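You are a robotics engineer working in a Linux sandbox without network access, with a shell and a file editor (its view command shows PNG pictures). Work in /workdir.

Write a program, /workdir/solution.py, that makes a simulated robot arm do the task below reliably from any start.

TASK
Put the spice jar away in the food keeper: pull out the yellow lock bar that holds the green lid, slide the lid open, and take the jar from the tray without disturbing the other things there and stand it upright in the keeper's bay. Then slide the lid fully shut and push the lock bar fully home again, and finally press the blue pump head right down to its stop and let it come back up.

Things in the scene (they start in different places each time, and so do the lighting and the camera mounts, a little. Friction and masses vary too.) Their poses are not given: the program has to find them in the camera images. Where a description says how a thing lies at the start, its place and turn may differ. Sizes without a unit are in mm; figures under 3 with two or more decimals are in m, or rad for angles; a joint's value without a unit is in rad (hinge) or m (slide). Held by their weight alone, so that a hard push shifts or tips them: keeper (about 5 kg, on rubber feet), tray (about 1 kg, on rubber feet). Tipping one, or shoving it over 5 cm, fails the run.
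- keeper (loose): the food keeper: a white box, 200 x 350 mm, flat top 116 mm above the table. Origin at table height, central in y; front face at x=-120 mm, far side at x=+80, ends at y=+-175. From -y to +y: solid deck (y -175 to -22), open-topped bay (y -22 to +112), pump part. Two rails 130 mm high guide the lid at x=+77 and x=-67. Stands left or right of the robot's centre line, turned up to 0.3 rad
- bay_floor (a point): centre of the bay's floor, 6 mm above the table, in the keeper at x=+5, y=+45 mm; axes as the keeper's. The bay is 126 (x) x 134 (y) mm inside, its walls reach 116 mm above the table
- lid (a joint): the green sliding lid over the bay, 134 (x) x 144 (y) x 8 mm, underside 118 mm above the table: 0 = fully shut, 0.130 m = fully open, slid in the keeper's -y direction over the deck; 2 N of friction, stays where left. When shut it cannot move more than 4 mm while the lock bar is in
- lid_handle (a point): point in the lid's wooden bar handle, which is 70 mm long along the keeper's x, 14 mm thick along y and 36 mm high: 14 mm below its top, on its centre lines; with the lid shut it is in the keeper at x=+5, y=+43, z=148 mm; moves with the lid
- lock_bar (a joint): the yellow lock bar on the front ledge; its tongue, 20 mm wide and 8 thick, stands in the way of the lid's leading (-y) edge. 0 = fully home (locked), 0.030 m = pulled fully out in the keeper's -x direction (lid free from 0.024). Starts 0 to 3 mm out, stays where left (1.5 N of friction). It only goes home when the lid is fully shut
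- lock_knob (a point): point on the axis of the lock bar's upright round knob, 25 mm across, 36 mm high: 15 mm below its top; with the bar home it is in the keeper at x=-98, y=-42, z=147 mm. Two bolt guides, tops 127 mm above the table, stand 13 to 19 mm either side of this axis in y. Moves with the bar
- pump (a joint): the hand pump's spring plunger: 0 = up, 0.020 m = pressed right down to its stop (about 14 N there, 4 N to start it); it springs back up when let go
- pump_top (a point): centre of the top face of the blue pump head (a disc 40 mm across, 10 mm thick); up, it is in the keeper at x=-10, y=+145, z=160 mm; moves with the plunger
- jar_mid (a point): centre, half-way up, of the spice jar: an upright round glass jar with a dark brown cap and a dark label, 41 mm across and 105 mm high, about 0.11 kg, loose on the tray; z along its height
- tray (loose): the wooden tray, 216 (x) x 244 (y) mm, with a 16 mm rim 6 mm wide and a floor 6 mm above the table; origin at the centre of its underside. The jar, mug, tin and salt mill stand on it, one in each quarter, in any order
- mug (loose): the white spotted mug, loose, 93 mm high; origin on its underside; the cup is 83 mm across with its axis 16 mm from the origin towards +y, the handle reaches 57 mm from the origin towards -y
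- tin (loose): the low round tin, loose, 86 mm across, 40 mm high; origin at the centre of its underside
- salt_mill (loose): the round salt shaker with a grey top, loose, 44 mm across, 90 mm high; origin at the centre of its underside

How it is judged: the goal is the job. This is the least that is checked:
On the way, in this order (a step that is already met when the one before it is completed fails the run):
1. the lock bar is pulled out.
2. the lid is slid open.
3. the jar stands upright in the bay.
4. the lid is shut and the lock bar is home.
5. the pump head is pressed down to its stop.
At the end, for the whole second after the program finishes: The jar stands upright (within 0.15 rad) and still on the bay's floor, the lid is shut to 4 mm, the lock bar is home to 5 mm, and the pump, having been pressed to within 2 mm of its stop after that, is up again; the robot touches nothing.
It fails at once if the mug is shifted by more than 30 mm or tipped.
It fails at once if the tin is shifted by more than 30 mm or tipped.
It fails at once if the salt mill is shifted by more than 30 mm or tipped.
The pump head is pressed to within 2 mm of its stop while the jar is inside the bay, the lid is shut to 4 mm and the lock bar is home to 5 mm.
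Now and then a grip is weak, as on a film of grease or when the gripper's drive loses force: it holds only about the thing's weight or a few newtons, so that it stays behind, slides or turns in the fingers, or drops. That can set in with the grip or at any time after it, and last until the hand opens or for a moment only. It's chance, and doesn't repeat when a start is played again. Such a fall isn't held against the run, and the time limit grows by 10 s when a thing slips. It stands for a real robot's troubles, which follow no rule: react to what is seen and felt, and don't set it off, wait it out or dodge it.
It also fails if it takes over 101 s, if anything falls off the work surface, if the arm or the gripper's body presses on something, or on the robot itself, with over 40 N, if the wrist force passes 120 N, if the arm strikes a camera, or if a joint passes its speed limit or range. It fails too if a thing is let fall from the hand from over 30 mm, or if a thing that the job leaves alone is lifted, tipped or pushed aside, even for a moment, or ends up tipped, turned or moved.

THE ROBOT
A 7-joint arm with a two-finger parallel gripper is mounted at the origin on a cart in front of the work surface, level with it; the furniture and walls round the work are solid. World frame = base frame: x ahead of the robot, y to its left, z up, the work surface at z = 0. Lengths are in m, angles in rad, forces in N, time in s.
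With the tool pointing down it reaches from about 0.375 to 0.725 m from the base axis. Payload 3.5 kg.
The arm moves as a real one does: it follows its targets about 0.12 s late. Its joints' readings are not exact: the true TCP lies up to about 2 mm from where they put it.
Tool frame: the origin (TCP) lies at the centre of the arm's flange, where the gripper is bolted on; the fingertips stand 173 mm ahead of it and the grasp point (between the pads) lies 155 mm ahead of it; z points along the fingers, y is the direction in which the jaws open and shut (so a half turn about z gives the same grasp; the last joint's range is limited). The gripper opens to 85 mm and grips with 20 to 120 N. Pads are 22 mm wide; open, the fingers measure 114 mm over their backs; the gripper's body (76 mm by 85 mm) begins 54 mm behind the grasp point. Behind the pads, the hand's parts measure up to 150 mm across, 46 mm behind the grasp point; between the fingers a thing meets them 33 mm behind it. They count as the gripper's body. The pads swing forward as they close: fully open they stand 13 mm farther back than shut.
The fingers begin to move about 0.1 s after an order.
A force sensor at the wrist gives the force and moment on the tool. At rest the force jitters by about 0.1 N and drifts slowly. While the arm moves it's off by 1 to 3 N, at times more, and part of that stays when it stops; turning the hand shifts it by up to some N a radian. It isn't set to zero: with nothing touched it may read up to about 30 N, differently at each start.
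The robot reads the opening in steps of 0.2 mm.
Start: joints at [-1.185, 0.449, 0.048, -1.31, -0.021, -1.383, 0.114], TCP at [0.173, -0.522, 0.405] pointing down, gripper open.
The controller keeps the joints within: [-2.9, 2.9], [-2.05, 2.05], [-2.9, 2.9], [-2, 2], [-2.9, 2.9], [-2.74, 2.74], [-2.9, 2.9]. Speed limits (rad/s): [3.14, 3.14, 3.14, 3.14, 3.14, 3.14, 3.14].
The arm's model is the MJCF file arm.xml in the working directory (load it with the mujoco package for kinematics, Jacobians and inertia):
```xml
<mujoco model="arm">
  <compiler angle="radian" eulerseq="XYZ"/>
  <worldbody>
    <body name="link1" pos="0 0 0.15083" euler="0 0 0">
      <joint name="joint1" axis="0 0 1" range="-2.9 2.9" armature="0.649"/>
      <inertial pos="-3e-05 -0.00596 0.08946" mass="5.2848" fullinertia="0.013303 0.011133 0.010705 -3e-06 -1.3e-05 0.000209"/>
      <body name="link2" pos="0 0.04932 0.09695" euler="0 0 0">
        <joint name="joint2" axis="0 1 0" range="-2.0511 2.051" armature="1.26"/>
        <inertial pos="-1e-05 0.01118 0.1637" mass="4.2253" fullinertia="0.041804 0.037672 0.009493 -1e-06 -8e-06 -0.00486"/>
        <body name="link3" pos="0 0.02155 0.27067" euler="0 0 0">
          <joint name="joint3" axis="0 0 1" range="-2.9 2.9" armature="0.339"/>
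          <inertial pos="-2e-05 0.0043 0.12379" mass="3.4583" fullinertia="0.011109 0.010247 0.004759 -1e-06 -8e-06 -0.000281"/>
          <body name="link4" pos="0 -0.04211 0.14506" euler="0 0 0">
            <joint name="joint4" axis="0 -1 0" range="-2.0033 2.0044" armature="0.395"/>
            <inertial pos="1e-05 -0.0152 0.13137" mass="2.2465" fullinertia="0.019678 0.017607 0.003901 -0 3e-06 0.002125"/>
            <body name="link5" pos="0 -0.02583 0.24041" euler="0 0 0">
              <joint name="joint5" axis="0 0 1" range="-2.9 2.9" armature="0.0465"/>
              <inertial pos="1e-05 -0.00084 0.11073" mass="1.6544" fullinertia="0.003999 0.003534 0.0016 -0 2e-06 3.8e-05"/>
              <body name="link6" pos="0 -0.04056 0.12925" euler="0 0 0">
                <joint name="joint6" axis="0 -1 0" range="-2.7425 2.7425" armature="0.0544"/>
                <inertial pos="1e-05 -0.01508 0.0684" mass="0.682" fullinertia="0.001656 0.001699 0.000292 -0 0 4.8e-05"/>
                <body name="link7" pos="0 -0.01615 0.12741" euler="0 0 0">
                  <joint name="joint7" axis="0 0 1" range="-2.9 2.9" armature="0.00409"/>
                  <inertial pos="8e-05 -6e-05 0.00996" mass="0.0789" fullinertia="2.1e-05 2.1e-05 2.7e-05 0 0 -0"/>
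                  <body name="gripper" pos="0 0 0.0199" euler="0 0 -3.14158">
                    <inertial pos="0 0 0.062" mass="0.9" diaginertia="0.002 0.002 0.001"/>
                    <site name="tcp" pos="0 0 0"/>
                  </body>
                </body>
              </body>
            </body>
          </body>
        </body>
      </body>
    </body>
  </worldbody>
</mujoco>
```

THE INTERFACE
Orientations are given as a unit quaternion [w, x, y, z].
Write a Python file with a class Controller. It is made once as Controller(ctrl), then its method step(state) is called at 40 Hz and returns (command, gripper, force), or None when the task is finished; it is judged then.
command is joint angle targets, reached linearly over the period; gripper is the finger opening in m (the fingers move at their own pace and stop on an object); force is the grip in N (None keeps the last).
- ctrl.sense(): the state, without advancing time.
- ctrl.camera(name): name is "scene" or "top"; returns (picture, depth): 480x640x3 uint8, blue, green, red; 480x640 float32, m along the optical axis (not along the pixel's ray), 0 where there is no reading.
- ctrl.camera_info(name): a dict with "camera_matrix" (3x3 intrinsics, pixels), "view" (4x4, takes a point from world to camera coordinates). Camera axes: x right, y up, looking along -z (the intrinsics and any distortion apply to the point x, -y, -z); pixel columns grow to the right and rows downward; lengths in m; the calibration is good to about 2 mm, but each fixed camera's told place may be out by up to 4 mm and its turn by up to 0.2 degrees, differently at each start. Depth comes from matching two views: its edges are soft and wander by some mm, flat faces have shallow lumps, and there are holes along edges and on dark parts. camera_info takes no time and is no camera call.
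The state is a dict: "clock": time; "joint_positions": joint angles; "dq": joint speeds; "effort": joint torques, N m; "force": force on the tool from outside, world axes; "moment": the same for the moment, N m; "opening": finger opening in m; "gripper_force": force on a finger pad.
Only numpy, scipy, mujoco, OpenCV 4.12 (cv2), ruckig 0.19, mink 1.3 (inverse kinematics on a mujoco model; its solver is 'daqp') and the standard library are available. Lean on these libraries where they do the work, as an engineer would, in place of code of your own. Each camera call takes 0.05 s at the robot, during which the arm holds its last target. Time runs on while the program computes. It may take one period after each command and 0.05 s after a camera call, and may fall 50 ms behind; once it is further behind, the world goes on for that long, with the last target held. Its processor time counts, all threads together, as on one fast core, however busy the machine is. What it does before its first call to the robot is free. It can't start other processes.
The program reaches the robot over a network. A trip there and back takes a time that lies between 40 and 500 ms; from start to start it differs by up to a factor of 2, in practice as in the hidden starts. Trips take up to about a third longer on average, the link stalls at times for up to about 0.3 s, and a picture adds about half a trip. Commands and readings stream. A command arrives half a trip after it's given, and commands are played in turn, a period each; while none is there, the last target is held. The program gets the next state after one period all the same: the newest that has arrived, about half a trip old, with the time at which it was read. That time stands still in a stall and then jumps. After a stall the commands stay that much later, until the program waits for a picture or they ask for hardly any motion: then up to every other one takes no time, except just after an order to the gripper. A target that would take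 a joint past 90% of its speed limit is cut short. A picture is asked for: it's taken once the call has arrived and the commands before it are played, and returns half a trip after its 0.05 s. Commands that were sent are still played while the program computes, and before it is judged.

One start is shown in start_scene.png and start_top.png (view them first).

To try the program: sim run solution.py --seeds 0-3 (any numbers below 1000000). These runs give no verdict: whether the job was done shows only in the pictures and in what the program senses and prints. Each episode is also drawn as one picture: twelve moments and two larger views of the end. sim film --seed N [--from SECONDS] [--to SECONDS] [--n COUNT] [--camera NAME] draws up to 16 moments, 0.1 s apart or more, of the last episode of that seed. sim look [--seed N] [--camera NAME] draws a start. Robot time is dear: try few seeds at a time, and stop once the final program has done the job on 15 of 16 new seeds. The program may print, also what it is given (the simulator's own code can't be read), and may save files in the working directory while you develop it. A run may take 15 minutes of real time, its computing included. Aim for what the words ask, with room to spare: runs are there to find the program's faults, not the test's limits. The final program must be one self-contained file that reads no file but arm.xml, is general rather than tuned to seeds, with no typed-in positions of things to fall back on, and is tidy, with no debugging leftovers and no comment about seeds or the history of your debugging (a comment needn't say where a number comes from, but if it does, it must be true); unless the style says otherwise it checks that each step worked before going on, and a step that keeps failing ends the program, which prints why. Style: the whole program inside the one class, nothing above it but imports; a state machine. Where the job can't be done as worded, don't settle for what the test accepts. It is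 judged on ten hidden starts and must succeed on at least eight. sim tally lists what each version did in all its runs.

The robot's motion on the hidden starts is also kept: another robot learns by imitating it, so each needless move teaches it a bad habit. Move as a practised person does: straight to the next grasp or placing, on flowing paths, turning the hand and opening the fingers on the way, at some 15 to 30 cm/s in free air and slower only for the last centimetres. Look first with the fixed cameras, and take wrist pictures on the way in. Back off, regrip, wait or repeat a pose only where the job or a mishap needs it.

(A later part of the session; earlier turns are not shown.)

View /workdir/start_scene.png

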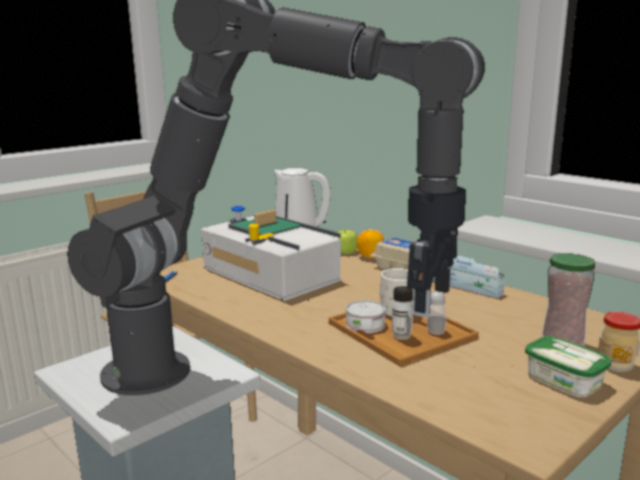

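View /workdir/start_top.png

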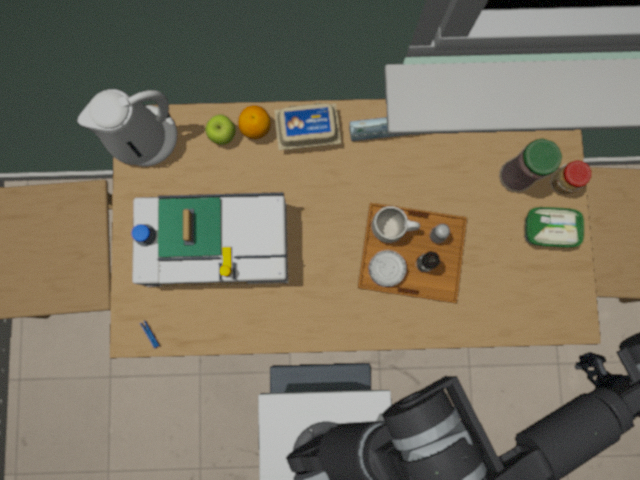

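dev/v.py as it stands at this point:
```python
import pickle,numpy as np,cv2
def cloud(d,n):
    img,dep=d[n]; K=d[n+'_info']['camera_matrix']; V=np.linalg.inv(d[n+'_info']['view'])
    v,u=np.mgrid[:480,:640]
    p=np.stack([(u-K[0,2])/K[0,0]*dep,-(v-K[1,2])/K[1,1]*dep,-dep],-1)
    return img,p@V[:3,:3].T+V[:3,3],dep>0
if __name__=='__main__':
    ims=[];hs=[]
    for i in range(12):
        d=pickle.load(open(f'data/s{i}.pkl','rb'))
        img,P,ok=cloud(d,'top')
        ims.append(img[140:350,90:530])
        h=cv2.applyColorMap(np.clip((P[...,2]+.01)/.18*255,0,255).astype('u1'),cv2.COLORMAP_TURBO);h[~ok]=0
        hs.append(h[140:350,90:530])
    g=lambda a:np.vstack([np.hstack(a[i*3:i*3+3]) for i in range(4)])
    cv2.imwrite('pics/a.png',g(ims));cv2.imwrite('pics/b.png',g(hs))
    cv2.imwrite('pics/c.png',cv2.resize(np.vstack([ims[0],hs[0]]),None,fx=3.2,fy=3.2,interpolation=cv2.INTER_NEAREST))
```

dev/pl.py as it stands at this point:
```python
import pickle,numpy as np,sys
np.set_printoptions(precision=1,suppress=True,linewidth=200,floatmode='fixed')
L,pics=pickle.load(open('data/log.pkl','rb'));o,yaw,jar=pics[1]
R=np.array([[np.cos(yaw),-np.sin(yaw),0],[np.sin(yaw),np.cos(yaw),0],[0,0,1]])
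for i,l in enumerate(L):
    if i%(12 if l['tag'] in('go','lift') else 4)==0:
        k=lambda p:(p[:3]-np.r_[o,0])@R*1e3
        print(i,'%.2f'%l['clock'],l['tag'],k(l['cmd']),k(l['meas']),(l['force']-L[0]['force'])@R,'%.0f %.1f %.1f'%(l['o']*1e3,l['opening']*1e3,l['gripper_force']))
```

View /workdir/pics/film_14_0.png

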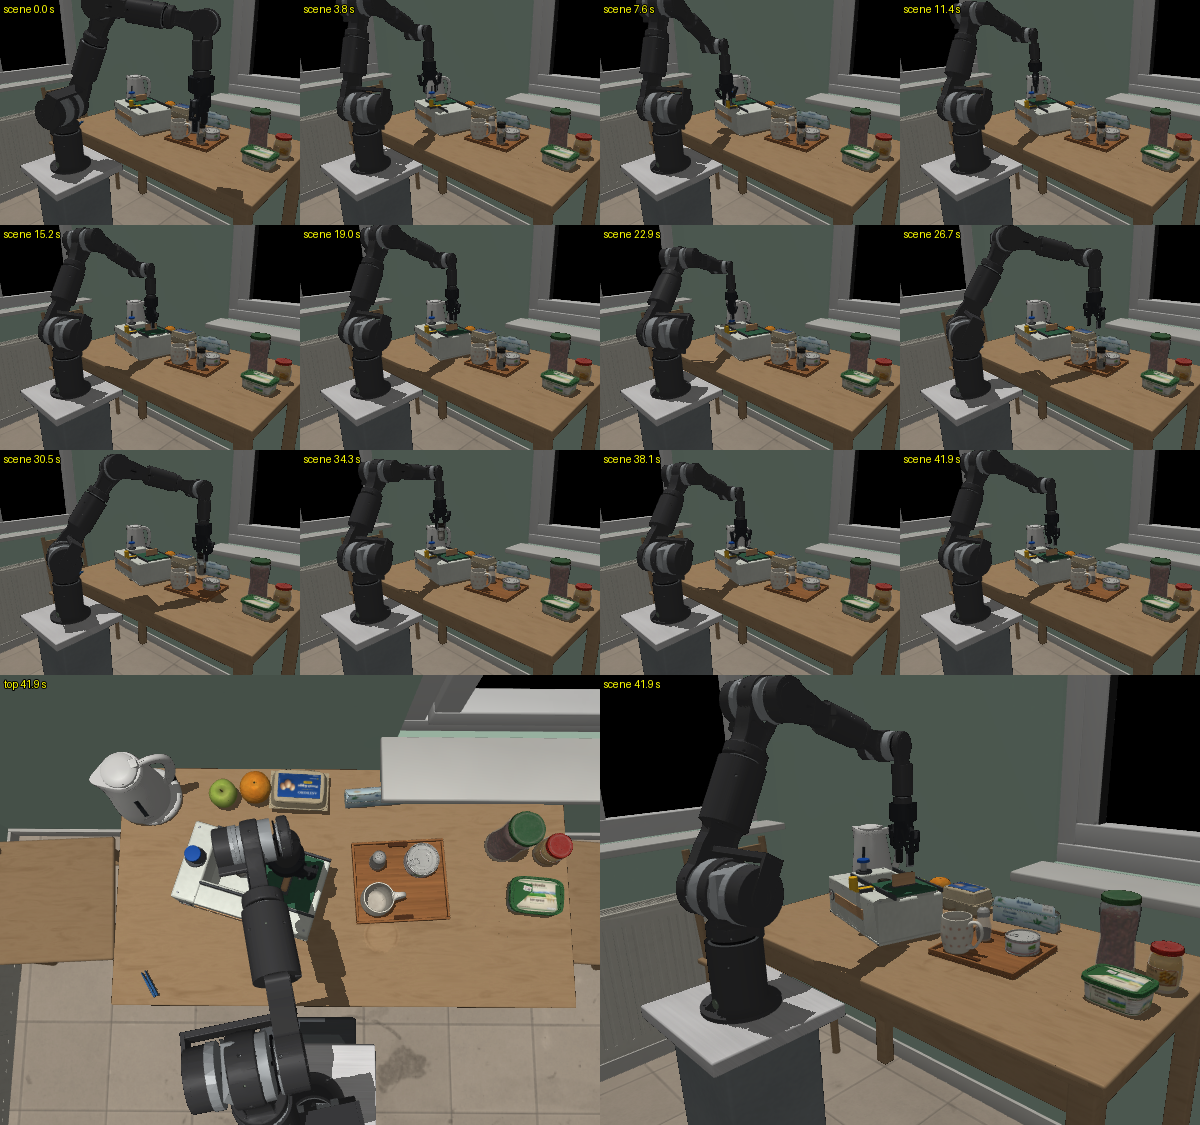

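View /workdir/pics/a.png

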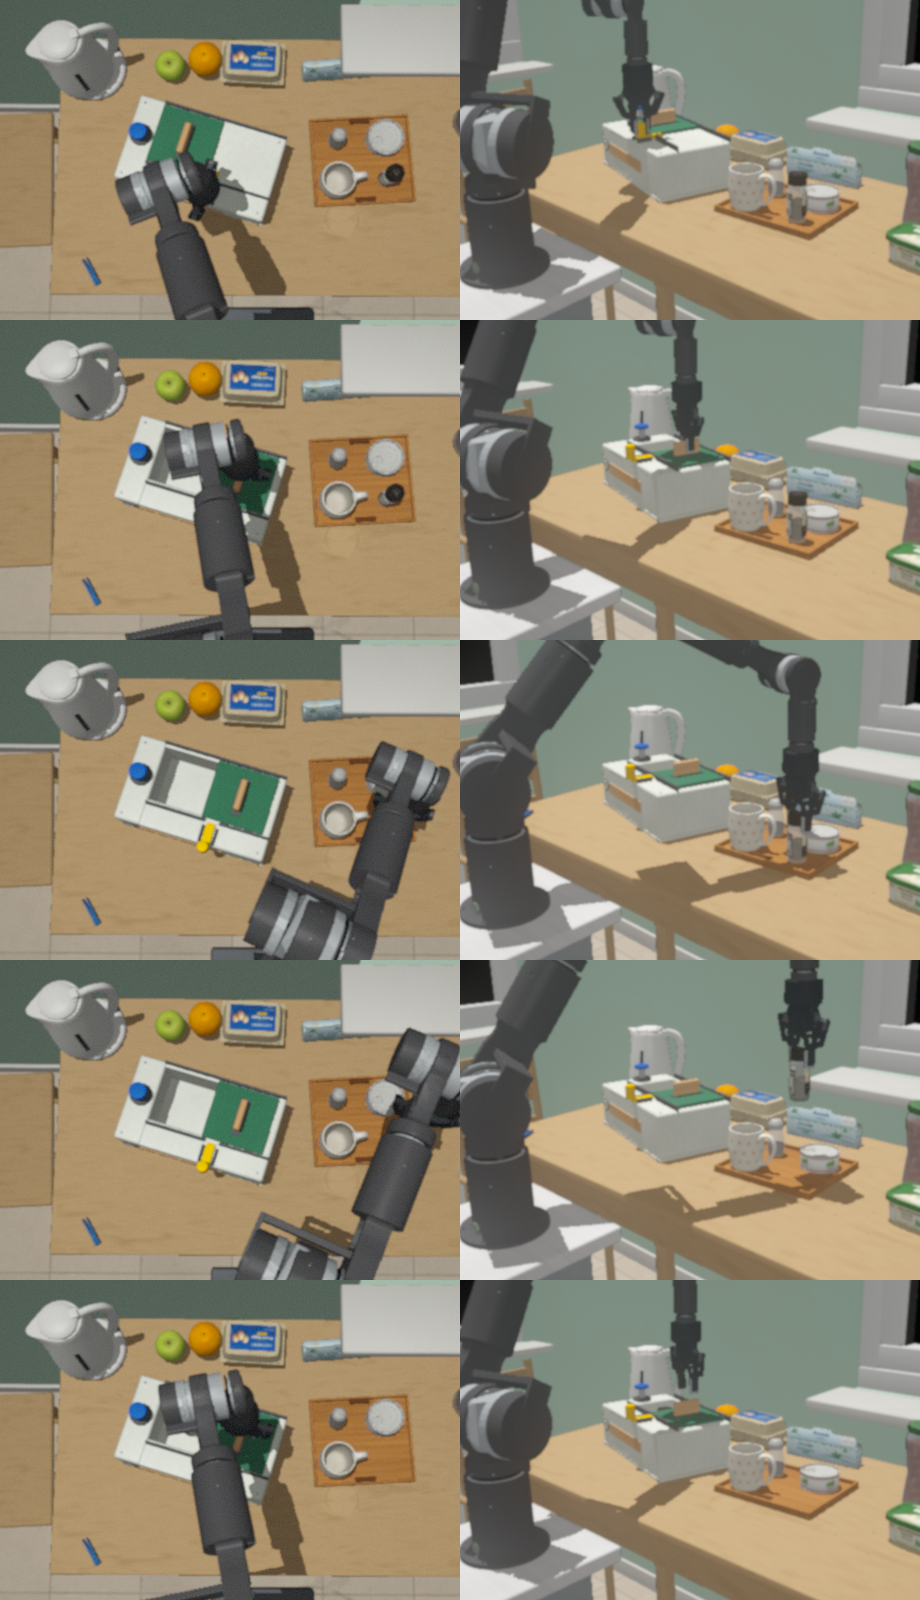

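```bash
cd /workdir; cat > solution.py <<'E'
from collections import Counter
from types import SimpleNamespace

import cv2
import mink
import mujoco
import numpy as np
import ruckig
from scipy.optimize import least_squares
from scipy.spatial.transform import Rotation


class Controller:
    """Puts the spice jar away in the food keeper.

    A state machine: each state is a generator method that yields once per control
    period and returns the name of the next state.

        survey -> pull_bar -> open_lid -> take_jar -> stow_jar -> shut_lid
               -> push_bar -> press_pump -> done

    A state whose check fails raises Mishap. The hand then steps back, the scene is
    surveyed again and the job goes on from what is seen.

    A hand pose is [x, y, z, yaw, tilt]: the grasp point, the compass direction of the
    jaws, and the lean of the fingers from straight down about the jaws' axis.
    Units are m, rad, N and s.
    """

    class Mishap(Exception):
        """A step did not work."""

    PERIOD = 0.025
    TRIES = 4

    # Hand
    GRASP_AHEAD = 0.155
    TIP_AHEAD = 0.018
    GRIP_FORCE = 30.0
    NARROW, WIDE = 0.055, 0.068
    WRIST_RANGE = 2.5

    # Motion
    SPEED, LIFT_SPEED, SLIDE_SPEED, CREEP = 0.28, 0.22, 0.16, 0.025
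    ACCEL, JERK = 0.9, 6.0
    TURN_RADIUS = 0.13          # a turn of the wrist is timed as a move along this radius
    INNER_REACH = 0.39
    STOP_FORCE, BUMP_FORCE = 7.0, 30.0
    STOP_WINDOW = 0.011         # how far from its expected place an end stop may be felt

    # Keeper, in its own frame. A slider's point is its grip with the joint at zero.
    BAR = SimpleNamespace(name="lock bar", point=np.array([-0.098, -0.042]),
                          axis=np.array([-1.0, 0.0]), stroke=0.030, width=0.025)
    LID = SimpleNamespace(name="lid", point=np.array([0.005, 0.043]),
                          axis=np.array([0.0, -1.0]), stroke=0.130, width=0.014)
    BAY = np.array([0.005, 0.045])
    PUMP = np.array([-0.010, 0.145])
    FLOOR_Z, LID_Z, SLIDER_GRIP_Z, PUMP_Z, KEEPER_TOP = 0.006, 0.126, 0.153, 0.160, 0.162
    PUMP_STROKE, PUMP_FORCE = 0.020, 19.0

    # Jar
    JAR_HEIGHT, JAR_WIDTH, CAP_RADIUS = 0.105, 0.041, 0.019
    JAR_HANG = 0.086            # from the grasp point down to the jar's foot

    def __init__(self, ctrl):
        self.ctrl = ctrl
        model = mujoco.MjModel.from_xml_path("arm.xml")
        self.arm = mink.Configuration(model)
        self.sensed_arm = mink.Configuration(model)
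        self.reach_task = mink.FrameTask("tcp", "site", 1.0, 0.5, lm_damping=1e-4)
        self.elbow_task = mink.PostureTask(model, [0, 0, 0.02, 0, 0.02, 0, 0])
        self.limits = [mink.ConfigurationLimit(model),
                       mink.VelocityLimit(model, {f"joint{i}": 2.6 for i in range(1, 8)})]
        rows, cols = np.mgrid[:480, :640]
        self.pixels = np.dstack([cols, rows, np.ones_like(rows)]).astype(np.float32)

        self.state, self.action = "survey", None
        self.failures = Counter()
        self.reading = None
        self.pose = self.last_pose = None       # ordered hand pose, now and a period ago
        self.opening = self.NARROW
        self.hand = self.hand_speed = None      # measured grasp point and its velocity
        self.zero = self.load = None            # wrist force when free, and the force beyond it
        self.free_above = -np.inf               # above this height the hand touches nothing
        self.held = None                        # finger opening when the grip was made

        self.camera = None
        self.offset = np.zeros(2)               # where things are felt minus where they are seen
        self.origin = self.yaw = None           # keeper, as seen
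        self.travel = {}                        # slider name -> joint value
        self.view = self.jar = None
        self.stowed = False

    def step(self, state):
        self._read(state)
        while self.state not in ("done", "failed"):
            self.action = self.action or getattr(self, self.state)()
            before = self.pose
            try:
                next(self.action)
                self.last_pose = before
                return self._joint_targets(), self.opening, self.GRIP_FORCE
            except StopIteration as end:
                self._enter(end.value)
            except self.Mishap as why:
                self.failures[self.state] += 1
                hopeless = self.failures[self.state] >= self.TRIES
                print(f"{self.state}: {why}" + ("; giving up" if hopeless else ""))
                self._enter("failed" if hopeless else "step_back")
        return None

    def _enter(self, state):
        print(f"{self.reading['clock']:5.1f} s  {state}")
        self.state, self.action = state, None

    # ------------------------------------------------------------------ states

    def survey(self):
        """Look from above and take up the job wherever it stands."""
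        self.view = self._look()
        self._locate_keeper(self.view)
        bar, lid = self.travel[self.BAR.name], self.travel[self.LID.name]
        lid_open = lid > self.LID.stroke - 0.008
        if lid_open or not self.stowed:
            self.jar = self._find_jar(self.view)
            if self.jar is None:
                raise self.Mishap("no upright jar is to be seen")
            self.stowed = self._in_bay(self.jar)
        yield
        if self.stowed:
            return "shut_lid" if lid > 0.003 else "push_bar" if bar > 0.003 else "press_pump"
        return "take_jar" if lid_open else "open_lid" if bar > 0.026 else "pull_bar"

    def pull_bar(self):
        yield from self._slide(self.BAR, self.BAR.stroke)
        return "open_lid"

    def open_lid(self):
        yield from self._slide(self.LID, self.LID.stroke)
        return "take_jar"

    def take_jar(self):
        grasp = self.jar + [0, 0, self.JAR_HANG]
        yaw = self._clearest_yaw(grasp)
        grasp[:2] += self.offset
        yield from self._hop(self._hand_pose(grasp, yaw), self.WIDE)
        for _ in range(self.TRIES):
            if (yield from self._grip(self.JAR_WIDTH)):
                return "stow_jar"
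            yield from self._release(self.WIDE, 0.5)
        raise self.Mishap("the grip on the jar stays weak")

    def stow_jar(self):
        place = np.r_[self._from_keeper(self.BAY), self.FLOOR_Z + self.JAR_HANG]
        goal = self._hand_pose(place - [0, 0, 0.002], self.yaw)
        path, _ = self._arch(goal, self.JAR_HANG + 0.012, slack=0.012, slow=0.010)
        landed = yield from self._push(path, np.array([0, 0, -1.0]), self.STOP_FORCE,
                                       lambda: self.reading["opening"] < self.held - 0.008)
        if not landed:
            yield from self._brake()
            raise self.Mishap("the jar slipped out of the fingers")
        height = self.hand[2] - place[2]
        yield from self._release(self.NARROW)
        if abs(height) > 0.005:
            raise self.Mishap(f"the jar touched down {height * 1e3:.0f} mm off the expected height")
        self.stowed = True
        return "shut_lid"

    def shut_lid(self):
        yield from self._slide(self.LID, 0.0)
        return "push_bar"

    def push_bar(self):
        yield from self._slide(self.BAR, 0.0)
        return "press_pump"

    def press_pump(self):
        top = self.PUMP_Z + self.TIP_AHEAD
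        bottom = top - self.PUMP_STROKE
        goal = np.r_[self._from_keeper(self.PUMP), bottom - 0.003, self.pose[3:]]
        path, clear = self._arch(goal, self.TIP_AHEAD, slow=0.028, creep=0.04)
        yield from self._follow(path[:clear])
        self.opening = 0.0
        self.free_above = top + 0.006
        pressed = yield from self._push(path[clear:], np.array([0, 0, -1.0]), self.PUMP_FORCE)
        if not pressed or abs(self.hand[2] - bottom) > 0.005:
            raise self.Mishap("the pump's stop was not felt")
        followed = self.hand[2]
        for pose in self._line(np.r_[goal[:2], top + 0.035, goal[3:]], 0.08):
            self.pose = pose
            yield
            if self.load[2] > 2.0:
                followed = self.hand[2]
        yield from self._settle()
        if followed < top - 0.008:
            raise self.Mishap("the pump head did not follow the fingers back up")
        return "done"

    def step_back(self):
        """Let go, rise and draw the arm in, out of the top camera's way."""
        yield from self._release(max(self.opening, self.NARROW))
        away = self.pose[:2] * 0.30 / np.hypot(*self.pose[:2])
        path, _ = self._arch(np.r_[away, 0.30, self.pose[3], 0.0], self.TIP_AHEAD)
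        yield from self._follow(path)
        yield from self._settle()
        return "survey"

    # ------------------------------------------------------------------ handling

    def _slide(self, part, end):
        """Grip a slider with the jaws along its travel and move it until its stop is felt."""
        way = np.r_[self._turn(self.yaw) @ part.axis * (1 if end else -1), 0.0]
        yaw = np.arctan2(way[1], way[0])

        def grip_point(travel):
            return np.r_[self._from_keeper(part.point + travel * part.axis), self.SLIDER_GRIP_Z]

        # Gripping a little ahead lets the closing fingers draw the slider the way it is free to go.
        grasp = self._hand_pose(grip_point(self.travel[part.name]) + 0.004 * way, yaw)
        stop = grip_point(end)
        yield from self._hop(grasp, self.NARROW)
        for _ in range(self.TRIES):
            if (yield from self._grip(part.width)):
                path = self._line(np.r_[stop + 0.004 * way, grasp[3:]], self.SLIDE_SPEED, slow=0.010)
                if (yield from self._push(path, way, self.STOP_FORCE,
                                          lambda: abs(self.reading["opening"] - self.held) > 0.003)):
                    break
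                yield from self._brake()
                yield from self._settle()
            print(f"{self.state}: weak grip on the {part.name}, gripping again")
            lag = max(self.reading["opening"] - part.width, 0.0) / 2
            yield from self._release(max(self.NARROW, self.reading["opening"] + 0.01), 0.5, lag * way)
        else:
            raise self.Mishap(f"the grip on the {part.name} stays weak")
        miss = (self.hand - stop) @ way
        yield from self._release(self.NARROW)
        if abs(miss) > self.STOP_WINDOW:
            raise self.Mishap(f"the {part.name} stopped {miss * 1e3:.0f} mm from its end")
        self.offset = self.offset + miss * way[:2]
        self.travel[part.name] = end

    def _grip(self, width):
        """Close on a thing of the given width. Returns whether the grip is firm."""
        self.opening = 0.0
        self.free_above = np.inf
        firm = touching = 0
        for _ in range(self._periods(2.5)):
            clock = self.reading["clock"]
            yield
            gap = self.reading["opening"]
            if gap < width - 0.008:
                raise self.Mishap("the fingers closed on nothing")
            if self.reading["clock"] > clock and gap < width + 0.003:
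                touching += 1
                firm = firm + 1 if self.reading["gripper_force"] > 0.6 * self.GRIP_FORCE else 0
                if firm >= 2 or touching >= 12:
                    self.held = gap
                    return firm >= 2
        raise self.Mishap("the fingers did not close")

    def _release(self, opening, seconds=0.2, back=0.0):
        """Open the fingers while the ordered pose eases back to where the hand really is."""
        self.opening = opening
        start = self.pose
        change = np.r_[self.hand - back - start[:3], 0.0, 0.0]
        for share in np.linspace(0, 1, self._periods(seconds) + 1)[1:]:
            self.pose = start + change * share ** 2 * (3 - 2 * share)
            yield

    def _hop(self, goal, opening):
        """Take the empty hand over everything to a grasp, setting the fingers on the way."""
        path, clear = self._arch(goal, self.TIP_AHEAD)
        yield from self._follow(path[:clear])
        self.opening = opening
        yield from self._follow(path[clear:], guarded=True)

    def _follow(self, path, guarded=False):
        for pose in path:
            if guarded and np.linalg.norm(self.load) > self.BUMP_FORCE and self.reading["gripper_force"] < 1:
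                raise self.Mishap("the hand ran into something")
            self.pose = pose
            yield

    def _push(self, path, way, force, slipping=lambda: False):
        """Follow a path that ends at a stop, and creep on along `way` until it is felt.

        The order never runs far ahead of the measured hand while creeping, which bounds
        the force however late the readings are. Returns False if the grip slips first.
        """
        lead = 0.008 if way[2] == 0 else 0.006
        for tick in range(len(path) + self._periods(3.0)):
            if tick < len(path):
                self.pose = path[tick]
            elif (self.hand - path[-1][:3]) @ way > self.STOP_WINDOW:
                break
            elif (self.pose[:3] - self.hand) @ way < lead:
                self.pose = self.pose + np.r_[way * self.CREEP * self.PERIOD, 0.0, 0.0]
            yield
            if slipping():
                return False
            pressing = (self.pose[:3] - self.hand) @ way > 0 and -self.load @ way > force
            if pressing and np.linalg.norm(self.hand_speed) < 0.008:
                return True
        raise self.Mishap("no stop was felt")

    def _brake(self):
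        stride = self.pose - self.last_pose
        for share in np.linspace(1, 0, self._periods(0.2)):
            self.pose = self.pose + share * stride
            yield

    def _settle(self):
        """Wait until the readings show that the hand has come to rest at its order."""
        for _ in range(self._periods(1.0)):
            if np.linalg.norm(self.hand - self.pose[:3]) < 0.003 and np.linalg.norm(self.hand_speed) < 0.02:
                return
            yield

    # ------------------------------------------------------------------ paths

    def _periods(self, seconds):
        return int(np.ceil(seconds / self.PERIOD))

    def _profile(self, length, speed, slow=0.0, creep=CREEP):
        """Share of a rest-to-rest move done after each period; its last `slow` m are crept."""
        if length < 1e-4:
            return np.ones(1)
        legs = [(length, speed, 0.0)]
        if slow:
            legs = [(length, creep, 0.0)]
            if length > slow + 0.003:
                legs.insert(0, (length - slow, speed, creep))
        limits = ruckig.InputParameter(1)
        limits.max_acceleration, limits.max_jerk = [self.ACCEL], [self.JERK]
        done, time = [], self.PERIOD
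        for position, top_speed, end_speed in legs:
            limits.target_position, limits.target_velocity = [position], [end_speed]
            limits.max_velocity = [top_speed]
            leg = ruckig.Trajectory(1)
            ruckig.Ruckig(1).calculate(limits, leg)
            while time < leg.duration:
                done.append(leg.at_time(time)[0][0])
                time += self.PERIOD
            time -= leg.duration
            limits.current_position, limits.current_velocity = [position], [end_speed]
        return np.r_[done, length] / length

    def _line(self, goal, speed, slow=0.0):
        change = goal - self.pose
        return self.pose + np.outer(self._profile(np.linalg.norm(change[:3]), speed, slow), change)

    def _arch(self, goal, hang, slack=0.003, slow=0.0, creep=CREEP):
        """One flowing path up, across and down to a goal, and the index at which it gets clear.

        The three moves overlap as far as they can while whatever hangs `hang` below the
        grasp point stays above the skyline. Within `slack` of either end it may be lower.
        """
        start = self.pose
        swing = np.arctan2(goal[1], goal[0]) - np.arctan2(start[1], start[0])
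        length = max(np.hypot(*(goal - start)[:2]), abs(goal[4] - start[4]) * 0.3,
                     abs(goal[3] - start[3] - swing) * self.TURN_RADIUS)
        share = np.r_[0.0, self._profile(length, self.SPEED)]
        across = start + np.outer(share, goal - start)
        radius = np.hypot(*across[:, :2].T)
        bow = max(min(self.INNER_REACH, radius[0], radius[-1]) - radius.min(), 0.0)
        across[:, :2] *= (1 + 4 * share * (1 - share) * bow / radius)[:, None]

        lowest = self._skyline(across[:, :2]) + hang + 0.008
        apex = max(lowest.max() + 0.012, start[2], goal[2])
        lowest[(share * length <= slack) | ((1 - share) * length <= slack)] = -np.inf
        up = (apex - start[2]) * np.r_[0.0, self._profile(apex - start[2], self.LIFT_SPEED)]
        down = (apex - goal[2]) * np.r_[0.0, self._profile(apex - goal[2], self.LIFT_SPEED, slow, creep)]

        ticks = np.arange(len(up) + len(share) + len(down))

        def delayed(values, delay):
            return values[np.clip(ticks - delay, 0, len(values) - 1)]

        height = start[2] + delayed(up, 0)
        set_off = next(d for d in ticks if np.all(height >= delayed(lowest, d)))
        sink = next(d for d in ticks[max(len(up) - 4, 0):]
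                    if np.all(height - delayed(down, d) >= delayed(lowest, set_off)))
        path = delayed(across, set_off)
        path[:, 2] = height - delayed(down, sink)
        self.free_above = goal[2] + 0.035
        count = max(len(up), set_off + len(share), sink + len(down))
        return path[1:count], set_off + int(np.argmax(share * length > slack))

    def _skyline(self, places):
        """Height of the tallest thing that the hand could meet at each of these places."""
        local = (places - self._from_keeper([-0.03, 0.0])) @ self._turn(self.yaw)
        over_keeper = np.all(np.abs(local) < np.array([0.115, 0.175]) + 0.05, axis=1)
        return np.where(over_keeper, self.KEEPER_TOP, self.FLOOR_Z + self.JAR_HEIGHT)

    def _hand_pose(self, point, yaw):
        """The upright pose with the jaws along `yaw` that the last joint gets to soonest."""
        wrist = self.arm.q[6]
        swing = np.arctan2(point[1], point[0]) - np.arctan2(self.pose[1], self.pose[0])
        yaws = self.pose[3] + (yaw - self.pose[3]) % np.pi + np.pi * np.arange(-2, 2)
        wrists = wrist + swing - (yaws - self.pose[3])
        cost = np.abs(yaws - self.pose[3]) + 0.1 * np.abs(wrists) + 10 * (np.abs(wrists) > self.WRIST_RANGE)
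        return np.r_[point, yaws[cost.argmin()], 0.0]

    def _clearest_yaw(self, grasp):
        """The jaw direction that keeps the hand well clear of the jar's neighbours."""
        near = self.view.points.reshape(-1, 3) - grasp
        distance = np.hypot(*near[:, :2].T)
        near = near[(distance > self.JAR_WIDTH / 2 + 0.012) & (distance < 0.13) & (near[:, 2] > -0.03)]
        halves = np.c_[np.interp(near[:, 2], [0.01, 0.046], [self.WIDE / 2 + 0.015, 0.075]),
                       np.interp(near[:, 2], [0.01, 0.046], [0.012, 0.040])]

        def merit(yaw):
            gaps = np.hypot(*np.maximum(np.abs(near[:, :2] @ self._turn(yaw)) - halves, 0.0).T)
            return np.sort(np.r_[gaps, [0.03] * 4])[3] - 0.003 * abs(np.sin(yaw - self.yaw - np.pi / 4))

        return max(np.linspace(0, np.pi, 36, endpoint=False), key=merit)

    # ------------------------------------------------------------------ arm

    def _read(self, state):
        self.reading = state
        self.sensed_arm.update(state["joint_positions"])
        tool = self.sensed_arm.get_transform_frame_to_world("tcp", "site").as_matrix()
        twist = self.sensed_arm.get_frame_jacobian("tcp", "site") @ state["dq"]
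        self.hand = tool[:3, 3] + self.GRASP_AHEAD * tool[:3, 2]
        self.hand_speed = tool[:3, :3] @ twist[:3]
        if self.pose is None:
            self.arm.update(state["joint_positions"])
            self.elbow_task.set_target(self.arm.q)
            self.pose = self.last_pose = np.r_[self.hand, np.arctan2(tool[1, 1], tool[0, 1]), 0.0]
            self.zero = np.array(state["force"])
        self.load = state["force"] - self.zero
        if self.hand[2] > self.free_above:
            self.zero = self.zero + np.clip(0.3 * self.load, -0.5, 0.5)

    def _joint_targets(self):
        turn = Rotation.from_euler("ZXY", [self.pose[3] + np.pi / 2, np.pi, self.pose[4]]).as_matrix()
        flange = self.pose[:3] - self.GRASP_AHEAD * turn[:, 2]
        self.reach_task.set_target(mink.SE3.from_rotation_and_translation(mink.SO3.from_matrix(turn), flange))
        velocity = mink.solve_ik(self.arm, [self.reach_task, self.elbow_task], self.PERIOD, "daqp",
                                 damping=1e-5, limits=self.limits)
        self.arm.integrate_inplace(velocity, self.PERIOD)
        return self.arm.q

    # ------------------------------------------------------------------ sight

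    @staticmethod
    def _turn(angle):
        return np.array([[np.cos(angle), -np.sin(angle)], [np.sin(angle), np.cos(angle)]])

    def _from_keeper(self, point):
        return self.origin + self.offset + self._turn(self.yaw) @ point

    def _in_bay(self, jar):
        local = (jar[:2] - self.origin) @ self._turn(self.yaw) - self.BAY
        return bool(np.all(np.abs(local) < 0.06) and abs(jar[2] - self.FLOOR_Z) < 0.01)

    def _look(self):
        """A picture from the top camera with the world point of each pixel (NaN in holes)."""
        picture, depth = self.ctrl.camera("top")
        depth = np.where(depth > 0, depth, np.nan)[..., None]
        self.camera = camera = self.camera or self._level_camera(depth)
        rays = cv2.transform(self.pixels, np.linalg.inv(camera.projection))
        return SimpleNamespace(picture=picture, hsv=cv2.cvtColor(picture, cv2.COLOR_BGR2HSV),
                               points=rays * (depth * camera.depth_scale) + camera.eye)

    def _level_camera(self, depth):
        """Correct the camera's told tilt and its depth scale so that the table lies at z = 0."""
        info = self.ctrl.camera_info("top")
        mount = np.linalg.inv(info["view"])
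        eye, projection = mount[:3, 3], info["camera_matrix"] @ (mount[:3, :3] * [1, -1, -1]).T
        points = (self.pixels[::3, ::3] * depth[::3, ::3]).reshape(-1, 3) @ np.linalg.inv(projection).T + eye
        points = points[(np.abs(points[:, 2]) < 0.02) & (points[:, 0] > 0.3) & (np.hypot(*points[:, :2].T) < 0.9)]
        terms = np.c_[points[:, :2] - eye[:2], np.ones(len(points))]
        table = np.ones(len(points), bool)
        for tolerance in (0.010, 0.006, 0.005, 0.005):
            plane = np.linalg.lstsq(terms[table], points[table, 2], rcond=None)[0]
            table = np.abs(points[:, 2] - terms @ plane) < tolerance
        levelling = Rotation.from_rotvec([-plane[1], plane[0], 0.0]).as_matrix()
        return SimpleNamespace(eye=eye, projection=projection @ levelling.T,
                               depth_scale=eye[2] / (eye[2] - plane[2]))

    def _plan_view(self, view, centre, height, half):
        """The picture redrawn on a level plane around `centre`: 1 mm a pixel, columns along x."""
        plane = np.diag([1e-3, 1e-3, 0.0])
        plane[:, 2] = np.r_[centre[:2] - half * 1e-3, height] - self.camera.eye
        patch = cv2.warpPerspective(view.picture, self.camera.projection @ plane, (2 * half + 1,) * 2,
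                                    flags=cv2.INTER_LINEAR | cv2.WARP_INVERSE_MAP)
        return cv2.GaussianBlur(patch.astype(np.float32), (0, 0), 1.0)

    @staticmethod
    def _blobs(view, mask, least):
        """World points of each patch of the mask with at least so many pixels, largest first."""
        closed = cv2.morphologyEx(mask.astype(np.uint8), cv2.MORPH_CLOSE, np.ones((3, 3)))
        count, labels, stats, _ = cv2.connectedComponentsWithStats(closed)
        order = sorted(range(1, count), key=lambda k: -stats[k, cv2.CC_STAT_AREA])
        return [view.points[(labels == k) & mask] for k in order if stats[k, cv2.CC_STAT_AREA] >= least]

    def _coloured(self, view, name, hues, saturation, where, least):
        """Centre of the largest patch of a colour."""
        mask = cv2.inRange(view.hsv, (hues[0], saturation, 30), (hues[1], 255, 255)) > 0
        blobs = self._blobs(view, mask & where, least)
        if not blobs:
            raise self.Mishap(f"the {name} is not to be seen")
        return blobs[0].mean(axis=0)[:2]

    def _fit_disc(self, view, guess, height, radius, colour):
        """Centre of an upright cylinder's top, from the part of its rim that faces away from the camera.

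        `colour` weighs blue, green and red so that the top comes out brighter than what is round it.
        """
        search, size = 12, int(radius * 1e3) + 6
        patch = self._plan_view(view, guess, height, size + search) @ np.float32(colour)
        y, x = np.mgrid[-size:size + 1, -size:size + 1]
        inside = radius * 1e3 - np.hypot(x, y)
        away = np.arctan2(*(guess[:2] - self.camera.eye[:2])[::-1])
        rim = inside * np.exp(-inside ** 2 / 4.5) * (np.cos(np.arctan2(y, x) - away) > -0.3)
        match = cv2.matchTemplate(patch, np.float32(rim - rim.mean()), cv2.TM_CCORR)
        peak = cv2.minMaxLoc(cv2.resize(match, None, fx=5, fy=5, interpolation=cv2.INTER_CUBIC))[3]
        return guess[:2] + ((np.array(peak) - 2) / 5 - search) * 1e-3

    def _locate_keeper(self, view):
        """The keeper's turn from the lid's outline, its place from the pump, and both sliders."""
        heights = view.points[..., 2]
        lid = self._coloured(view, "lid", (55, 90), 70, np.abs(heights - self.LID_Z) < 0.012, 1000)
        raised = (np.linalg.norm(view.points[..., :2] - lid, axis=2) < 0.29) & (np.abs(heights - 0.155) < 0.02)
        pump = self._coloured(view, "pump", (98, 122), 100, raised, 60)
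        knob = self._coloured(view, "lock knob", (20, 38), 180, raised & (heights > 0.145), 20)
        pump = self._fit_disc(view, pump, self.PUMP_Z, 0.020, (1, 0, -1))
        knob = self._fit_disc(view, knob, self.KEEPER_TOP, self.BAR.width / 2, (-1, 0, 1))

        green = self._plan_view(view, lid, self.LID_Z, 120) @ np.float32([0, 1, -1])
        mask = (green > np.median(green[75:166, 75:166]) / 2).astype(np.uint8)
        contours, _ = cv2.findContours(mask, cv2.RETR_EXTERNAL, cv2.CHAIN_APPROX_NONE)
        outline = max(contours, key=cv2.contourArea)[:, 0] - 120.0
        rough_yaw = np.arctan2(*(pump - lid)[::-1]) - np.arctan2(*(self.PUMP - self.LID.point)[::-1])
        box = least_squares(lambda p: (np.abs((outline - p[:2]) @ self._turn(p[2])) - p[3:]).max(axis=1),
                            [0, 0, rough_yaw, 67, 72], loss="cauchy").x
        self.yaw = box[2]
        self.origin = pump - self._turn(self.yaw) @ self.PUMP
        for part, seen in ((self.LID, lid + box[:2] * 1e-3), (self.BAR, knob)):
            local = (seen - self.origin) @ self._turn(self.yaw) - part.point
            self.travel[part.name] = np.clip(local @ part.axis, 0.0, part.stroke)

    def _find_jar(self, view):
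        """Centre of the upright jar's foot, found by its dark cap, or None."""
        points, brightness = view.points, view.hsv[..., 2]
        dark = brightness < 0.55 * np.median(brightness[np.abs(points[..., 2]) < 0.005])
        cap_z = self.FLOOR_Z + self.JAR_HEIGHT
        mask = dark & (np.abs(points[..., 2] - cap_z + 0.003) < 0.012)
        mask &= (points[..., 0] > 0.3) & (np.hypot(points[..., 0], points[..., 1]) < 0.76)
        for blob in self._blobs(view, mask, 60):
            centre = np.median(blob, axis=0)
            spread = np.sqrt(np.linalg.eigvalsh(np.cov(blob[:, :2].T)))
            if spread[0] > 0.005 and spread[1] < 0.014:
                return np.r_[self._fit_disc(view, centre, cap_z, self.CAP_RADIUS, (0, 0, -1)), self.FLOOR_Z]
        return None
E
cat > dev/off.py <<'E'
# offline: perception + a kinematic dry run of the planned paths
import pickle,numpy as np,sys,time,glob
sys.path.insert(0,'.');sys.path.insert(0,'dev')
from solution import Controller
np.set_printoptions(precision=3,suppress=True,linewidth=200)
for i in range(12):
    d=pickle.load(open(f'data/s{i}.pkl','rb'))
    class C:
        camera=lambda s,n:d[n]
        camera_info=lambda s,n:d[n+'_info']
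    c=Controller(C());st=dict(d['s0']);t=time.time();c._read(st);g=c.survey();next(g);t=time.time()-t
    Q=[];err=[]
    def go(path):
        for p in path:
            c.pose=p;q=c._joint_targets();Q.append(q.copy());c._read(dict(st,joint_positions=q));err.append(np.linalg.norm(c.hand-p[:3]))
    def sl(part,a,b):
        way=c._turn(c.yaw)@part.axis;g=c._hand_pose(np.r_[c._from_keeper(part.point+a*part.axis),.153],np.arctan2(way[1],way[0]))
        go(c._arch(g,.018)[0]);go(c._line(np.r_[c._from_keeper(part.point+b*part.axis),g[2:]],.16,.01))
    sl(c.BAR,0,.03);sl(c.LID,0,.13);g=c.jar+[0,0,.086];y=c._clearest_yaw(g);go(c._arch(c._hand_pose(g,y),.018)[0])
    go(c._arch(c._hand_pose(np.r_[c._from_keeper(c.BAY),.09],c.yaw),.098,.012,.01)[0]);sl(c.LID,.13,0);sl(c.BAR,.03,0)
    Q=np.array(Q)
    print(i,'%.2fs'%t,c.origin,'%.3f'%c.yaw,np.array(list(c.travel.values()))*1e3,c.jar,'y%.2f'%y,'T%.1f'%(len(Q)/40),'v',abs(np.diff(Q,axis=0)).max(0).round(3)*40,'q4 %.2f q7 %.2f err %.1f'%(Q[:,3].min(),abs(Q[:,6]).max(),max(err)*1e3))
E
python dev/off.py
```

```text
0 1.44s [ 0.472 -0.12 ] 0.271 [0. 0.] [0.568 0.144 0.006] y1.05 T17.6 v [0.64 0.44 0.   0.52 0.04 0.6  2.2 ] q4 -1.92 q7 1.28 err 0.2
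1 1.18s [0.578 0.149] -0.293 [0.    0.811] [ 0.53  -0.287  0.006] y0.52 T19.8 v [0.76 0.52 0.   0.84 0.04 0.56 2.2 ] q4 -1.81 q7 2.31 err 0.2
2 1.63s [0.539 0.238] -0.246 [0. 0.] [ 0.612 -0.288  0.006] y0.52 T20.6 v [0.84 0.52 0.   0.84 0.04 0.56 2.2 ] q4 -1.81 q7 2.46 err 0.2
3 1.76s [ 0.575 -0.15 ] 0.049 [0.372 0.   ] [0.434 0.184 0.006] y0.87 T18.3 v [0.6  0.44 0.   0.68 0.04 0.6  2.2 ] q4 -1.81 q7 1.46 err 0.2
4 0.11s [ 0.47  -0.288] -0.129 [0.515 0.262] [0.553 0.231 0.006] y0.70 T18.8 v [0.56 0.4  0.   0.48 0.   0.56 2.2 ] q4 -1.77 q7 1.40 err 0.2
5 0.12s [0.545 0.258] -0.255 [0.    0.154] [ 0.535 -0.06   0.006] y0.70 T19.2 v [0.84 0.56 0.   0.88 0.   0.56 2.2 ] q4 -1.81 q7 2.50 err 0.2
6 0.12s [ 0.511 -0.247] -0.162 [0.621 0.   ] [0.554 0.208 0.006] y0.61 T18.6 v [0.56 0.4  0.   0.56 0.   0.56 2.2 ] q4 -1.76 q7 1.48 err 0.2
7 0.20s [0.575 0.255] -0.074 [0.    0.922] [ 0.477 -0.238  0.006] y1.31 T20.5 v [0.8  0.56 0.   0.92 0.   0.56 2.2 ] q4 -1.81 q7 2.24 err 0.2
8 0.73s [0.601 0.177] 0.173 [0.    0.954] [ 0.422 -0.294  0.006] y1.13 T20.3 v [0.72 0.52 0.   0.88 0.04 0.56 2.2 ] q4 -1.79 q7 1.86 err 0.2
9 0.13s [ 0.446 -0.257] 0.165 [0.861 0.   ] [0.455 0.06  0.006] y0.96 T17.3 v [0.6  0.36 0.   0.56 0.04 0.56 2.2 ] q4 -1.85 q7 1.09 err 0.2
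10 0.13s [0.457 0.297] -0.284 [0. 0.] [ 0.508 -0.337  0.006] y1.48 T21.2 v [1.   0.52 0.   0.76 0.04 0.56 2.2 ] q4 -1.84 q7 1.01 err 0.1
11 0.13s [0.519 0.158] -0.210 [0. 0.] [ 0.462 -0.243  0.006] y0.61 T19.4 v [0.84 0.48 0.   0.72 0.04 0.56 2.2 ] q4 -1.92 q7 2.28 err 0.2
```

```bash
cd /workdir; python - <<'E'
s=open('solution.py').read()
s=s.replace("""        self.origin = pump - self._turn(self.yaw) @ self.PUMP
        for part, seen in ((self.LID, lid + box[:2] * 1e-3), (self.BAR, knob)):
""","""        lid, axes = lid + box[:2] * 1e-3, self._turn(self.yaw)
        self.origin = axes @ [lid @ axes[:, 0] - self.LID.point[0], pump @ axes[:, 1] - self.PUMP[1]]
        for part, seen in ((self.LID, lid), (self.BAR, knob)):
""").replace("local = (seen - self.origin) @ self._turn(self.yaw) - part.point","local = (seen - self.origin) @ axes - part.point")
s=s.replace("The keeper's turn from the lid's outline, its place from the pump, and both sliders.","The keeper's pose from the lid's outline and the pump, and the travel of both sliders.")
s=s.replace("        self.ctrl = ctrl\n","        self.ctrl = ctrl\n        cv2.setNumThreads(1)\n")
open('solution.py','w').write(s)
E
cat > dev/logged.py <<'E'
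import sys,pickle,time,numpy as np
sys.path.insert(0,'/workdir')
import importlib.util
spec=importlib.util.spec_from_file_location('sol','/workdir/solution.py');sol=importlib.util.module_from_spec(spec);spec.loader.exec_module(sol)
class Controller(sol.Controller):
    def __init__(s,c):
        super().__init__(c);s.log=[];s.pics=[];s.name='/workdir/data/L%d'%(time.time_ns()//1000%10**9);print('LOG',s.name)
        s.f=open(s.name+'.pkl','wb')
    def _look(s):
        v=super()._look();pickle.dump(dict(pic=v.picture,points=v.points,camera=s.camera,state=s.state),s.f);return v
    def step(s,st):
        r=super().step(st)
        pickle.dump(dict(st,cmd=s.pose,hand=s.hand,load=s.load,o=s.opening,tag=s.state,origin=s.origin,yaw=s.yaw,offset=s.offset,sp=s.hand_speed),s.f);s.f.flush()
        if r is None: print('offset',s.offset*1e3)
        return r
E
cat > dev/pl.py <<'E'
import pickle,numpy as np,sys
np.set_printoptions(precision=1,suppress=True,linewidth=200,floatmode='fixed')
def load(n):
    f=open(n if n.endswith('.pkl') else f'data/{n}.pkl','rb');L=[];P=[]
    while True:
        try: x=pickle.load(f)
        except EOFError: return L,P
        (P if 'pic' in x else L).append(x)
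if __name__=='__main__':
  L,P=load(sys.argv[1]);a,b,n=map(float,sys.argv[2:5])
  for i,l in enumerate(L):
    if a<=l['clock']<=b and i%n==0:
        yaw=l['yaw'];R=np.array([[np.cos(yaw),-np.sin(yaw),0],[np.sin(yaw),np.cos(yaw),0],[0,0,1]])
        k=lambda p:(p[:3]-np.r_[l['origin'],0])@R*1e3
        print('%.2f'%l['clock'],l['tag'],k(l['cmd']),k(l['hand']),l['load']@R,'%.0f %.1f %.1f'%(l['o']*1e3,l['opening']*1e3,l['gripper_force']))
E
sim run dev/logged.py --seeds 0-3
```

```text
seed 0: ran (26.71 s)
  peaks (forces smoothed over 0.04 s; joint_speed as a share of its limit): {'wrist_N': 44.73, 'joint_speed': 0.7}
  printed:
    LOG /workdir/data/L256703726
      0.2 s  pull_bar
      5.7 s  open_lid
     10.0 s  take_jar
     12.6 s  stow_jar
     12.8 s  shut_lid
     17.6 s  push_bar
     21.2 s  press_pump
     25.3 s  done
    offset [-5.63625773  1.05152924]
seed 1: ran (24.94 s, 0.5 s of it while the program computed)
  peaks (forces smoothed over 0.04 s; joint_speed as a share of its limit): {'wrist_N': 48.71, 'joint_speed': 0.71}
  printed:
    LOG /workdir/data/L257468137
      0.7 s  pull_bar
      4.7 s  open_lid
      8.7 s  take_jar
     11.3 s  stow_jar
     11.6 s  shut_lid
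     16.5 s  push_bar
     19.9 s  press_pump
     23.5 s  done
    offset [ 0.04181657 -0.82037855]
seed 2: ran (31.04 s, 0.07 s of it while the program computed)
  peaks (forces smoothed over 0.04 s; joint_speed as a share of its limit): {'wrist_N': 41.67, 'joint_speed': 0.77}
  printed:
    LOG /workdir/data/L257700957
      0.3 s  pull_bar
      5.9 s  open_lid
     10.0 s  take_jar
     13.1 s  stow_jar
     17.7 s  shut_lid
     22.3 s  push_bar
     25.8 s  press_pump
     29.6 s  done
    offset [-2.38959198  1.95374743]
seed 3: ran (26.22 s, 0.07 s of it while the program computed)
  peaks (forces smoothed over 0.04 s; joint_speed as a share of its limit): {'wrist_N': 38.96, 'joint_speed': 0.81}
  printed:
    LOG /workdir/data/L257188491
      0.3 s  pull_bar
      4.8 s  open_lid
      8.8 s  take_jar
     11.9 s  stow_jar
     12.2 s  shut_lid
     17.7 s  push_bar
     21.2 s  press_pump
     24.8 s  done
    offset [-4.36697713  1.21213875]
seed 0 drawn, picture: /workdir/pics/film_18_0.png
seed 1 drawn, picture: /workdir/pics/film_18_1.png
seed 2 drawn, picture: /workdir/pics/film_18_2.png
seed 3 drawn, picture: /workdir/pics/film_18_3.png
4 run
```

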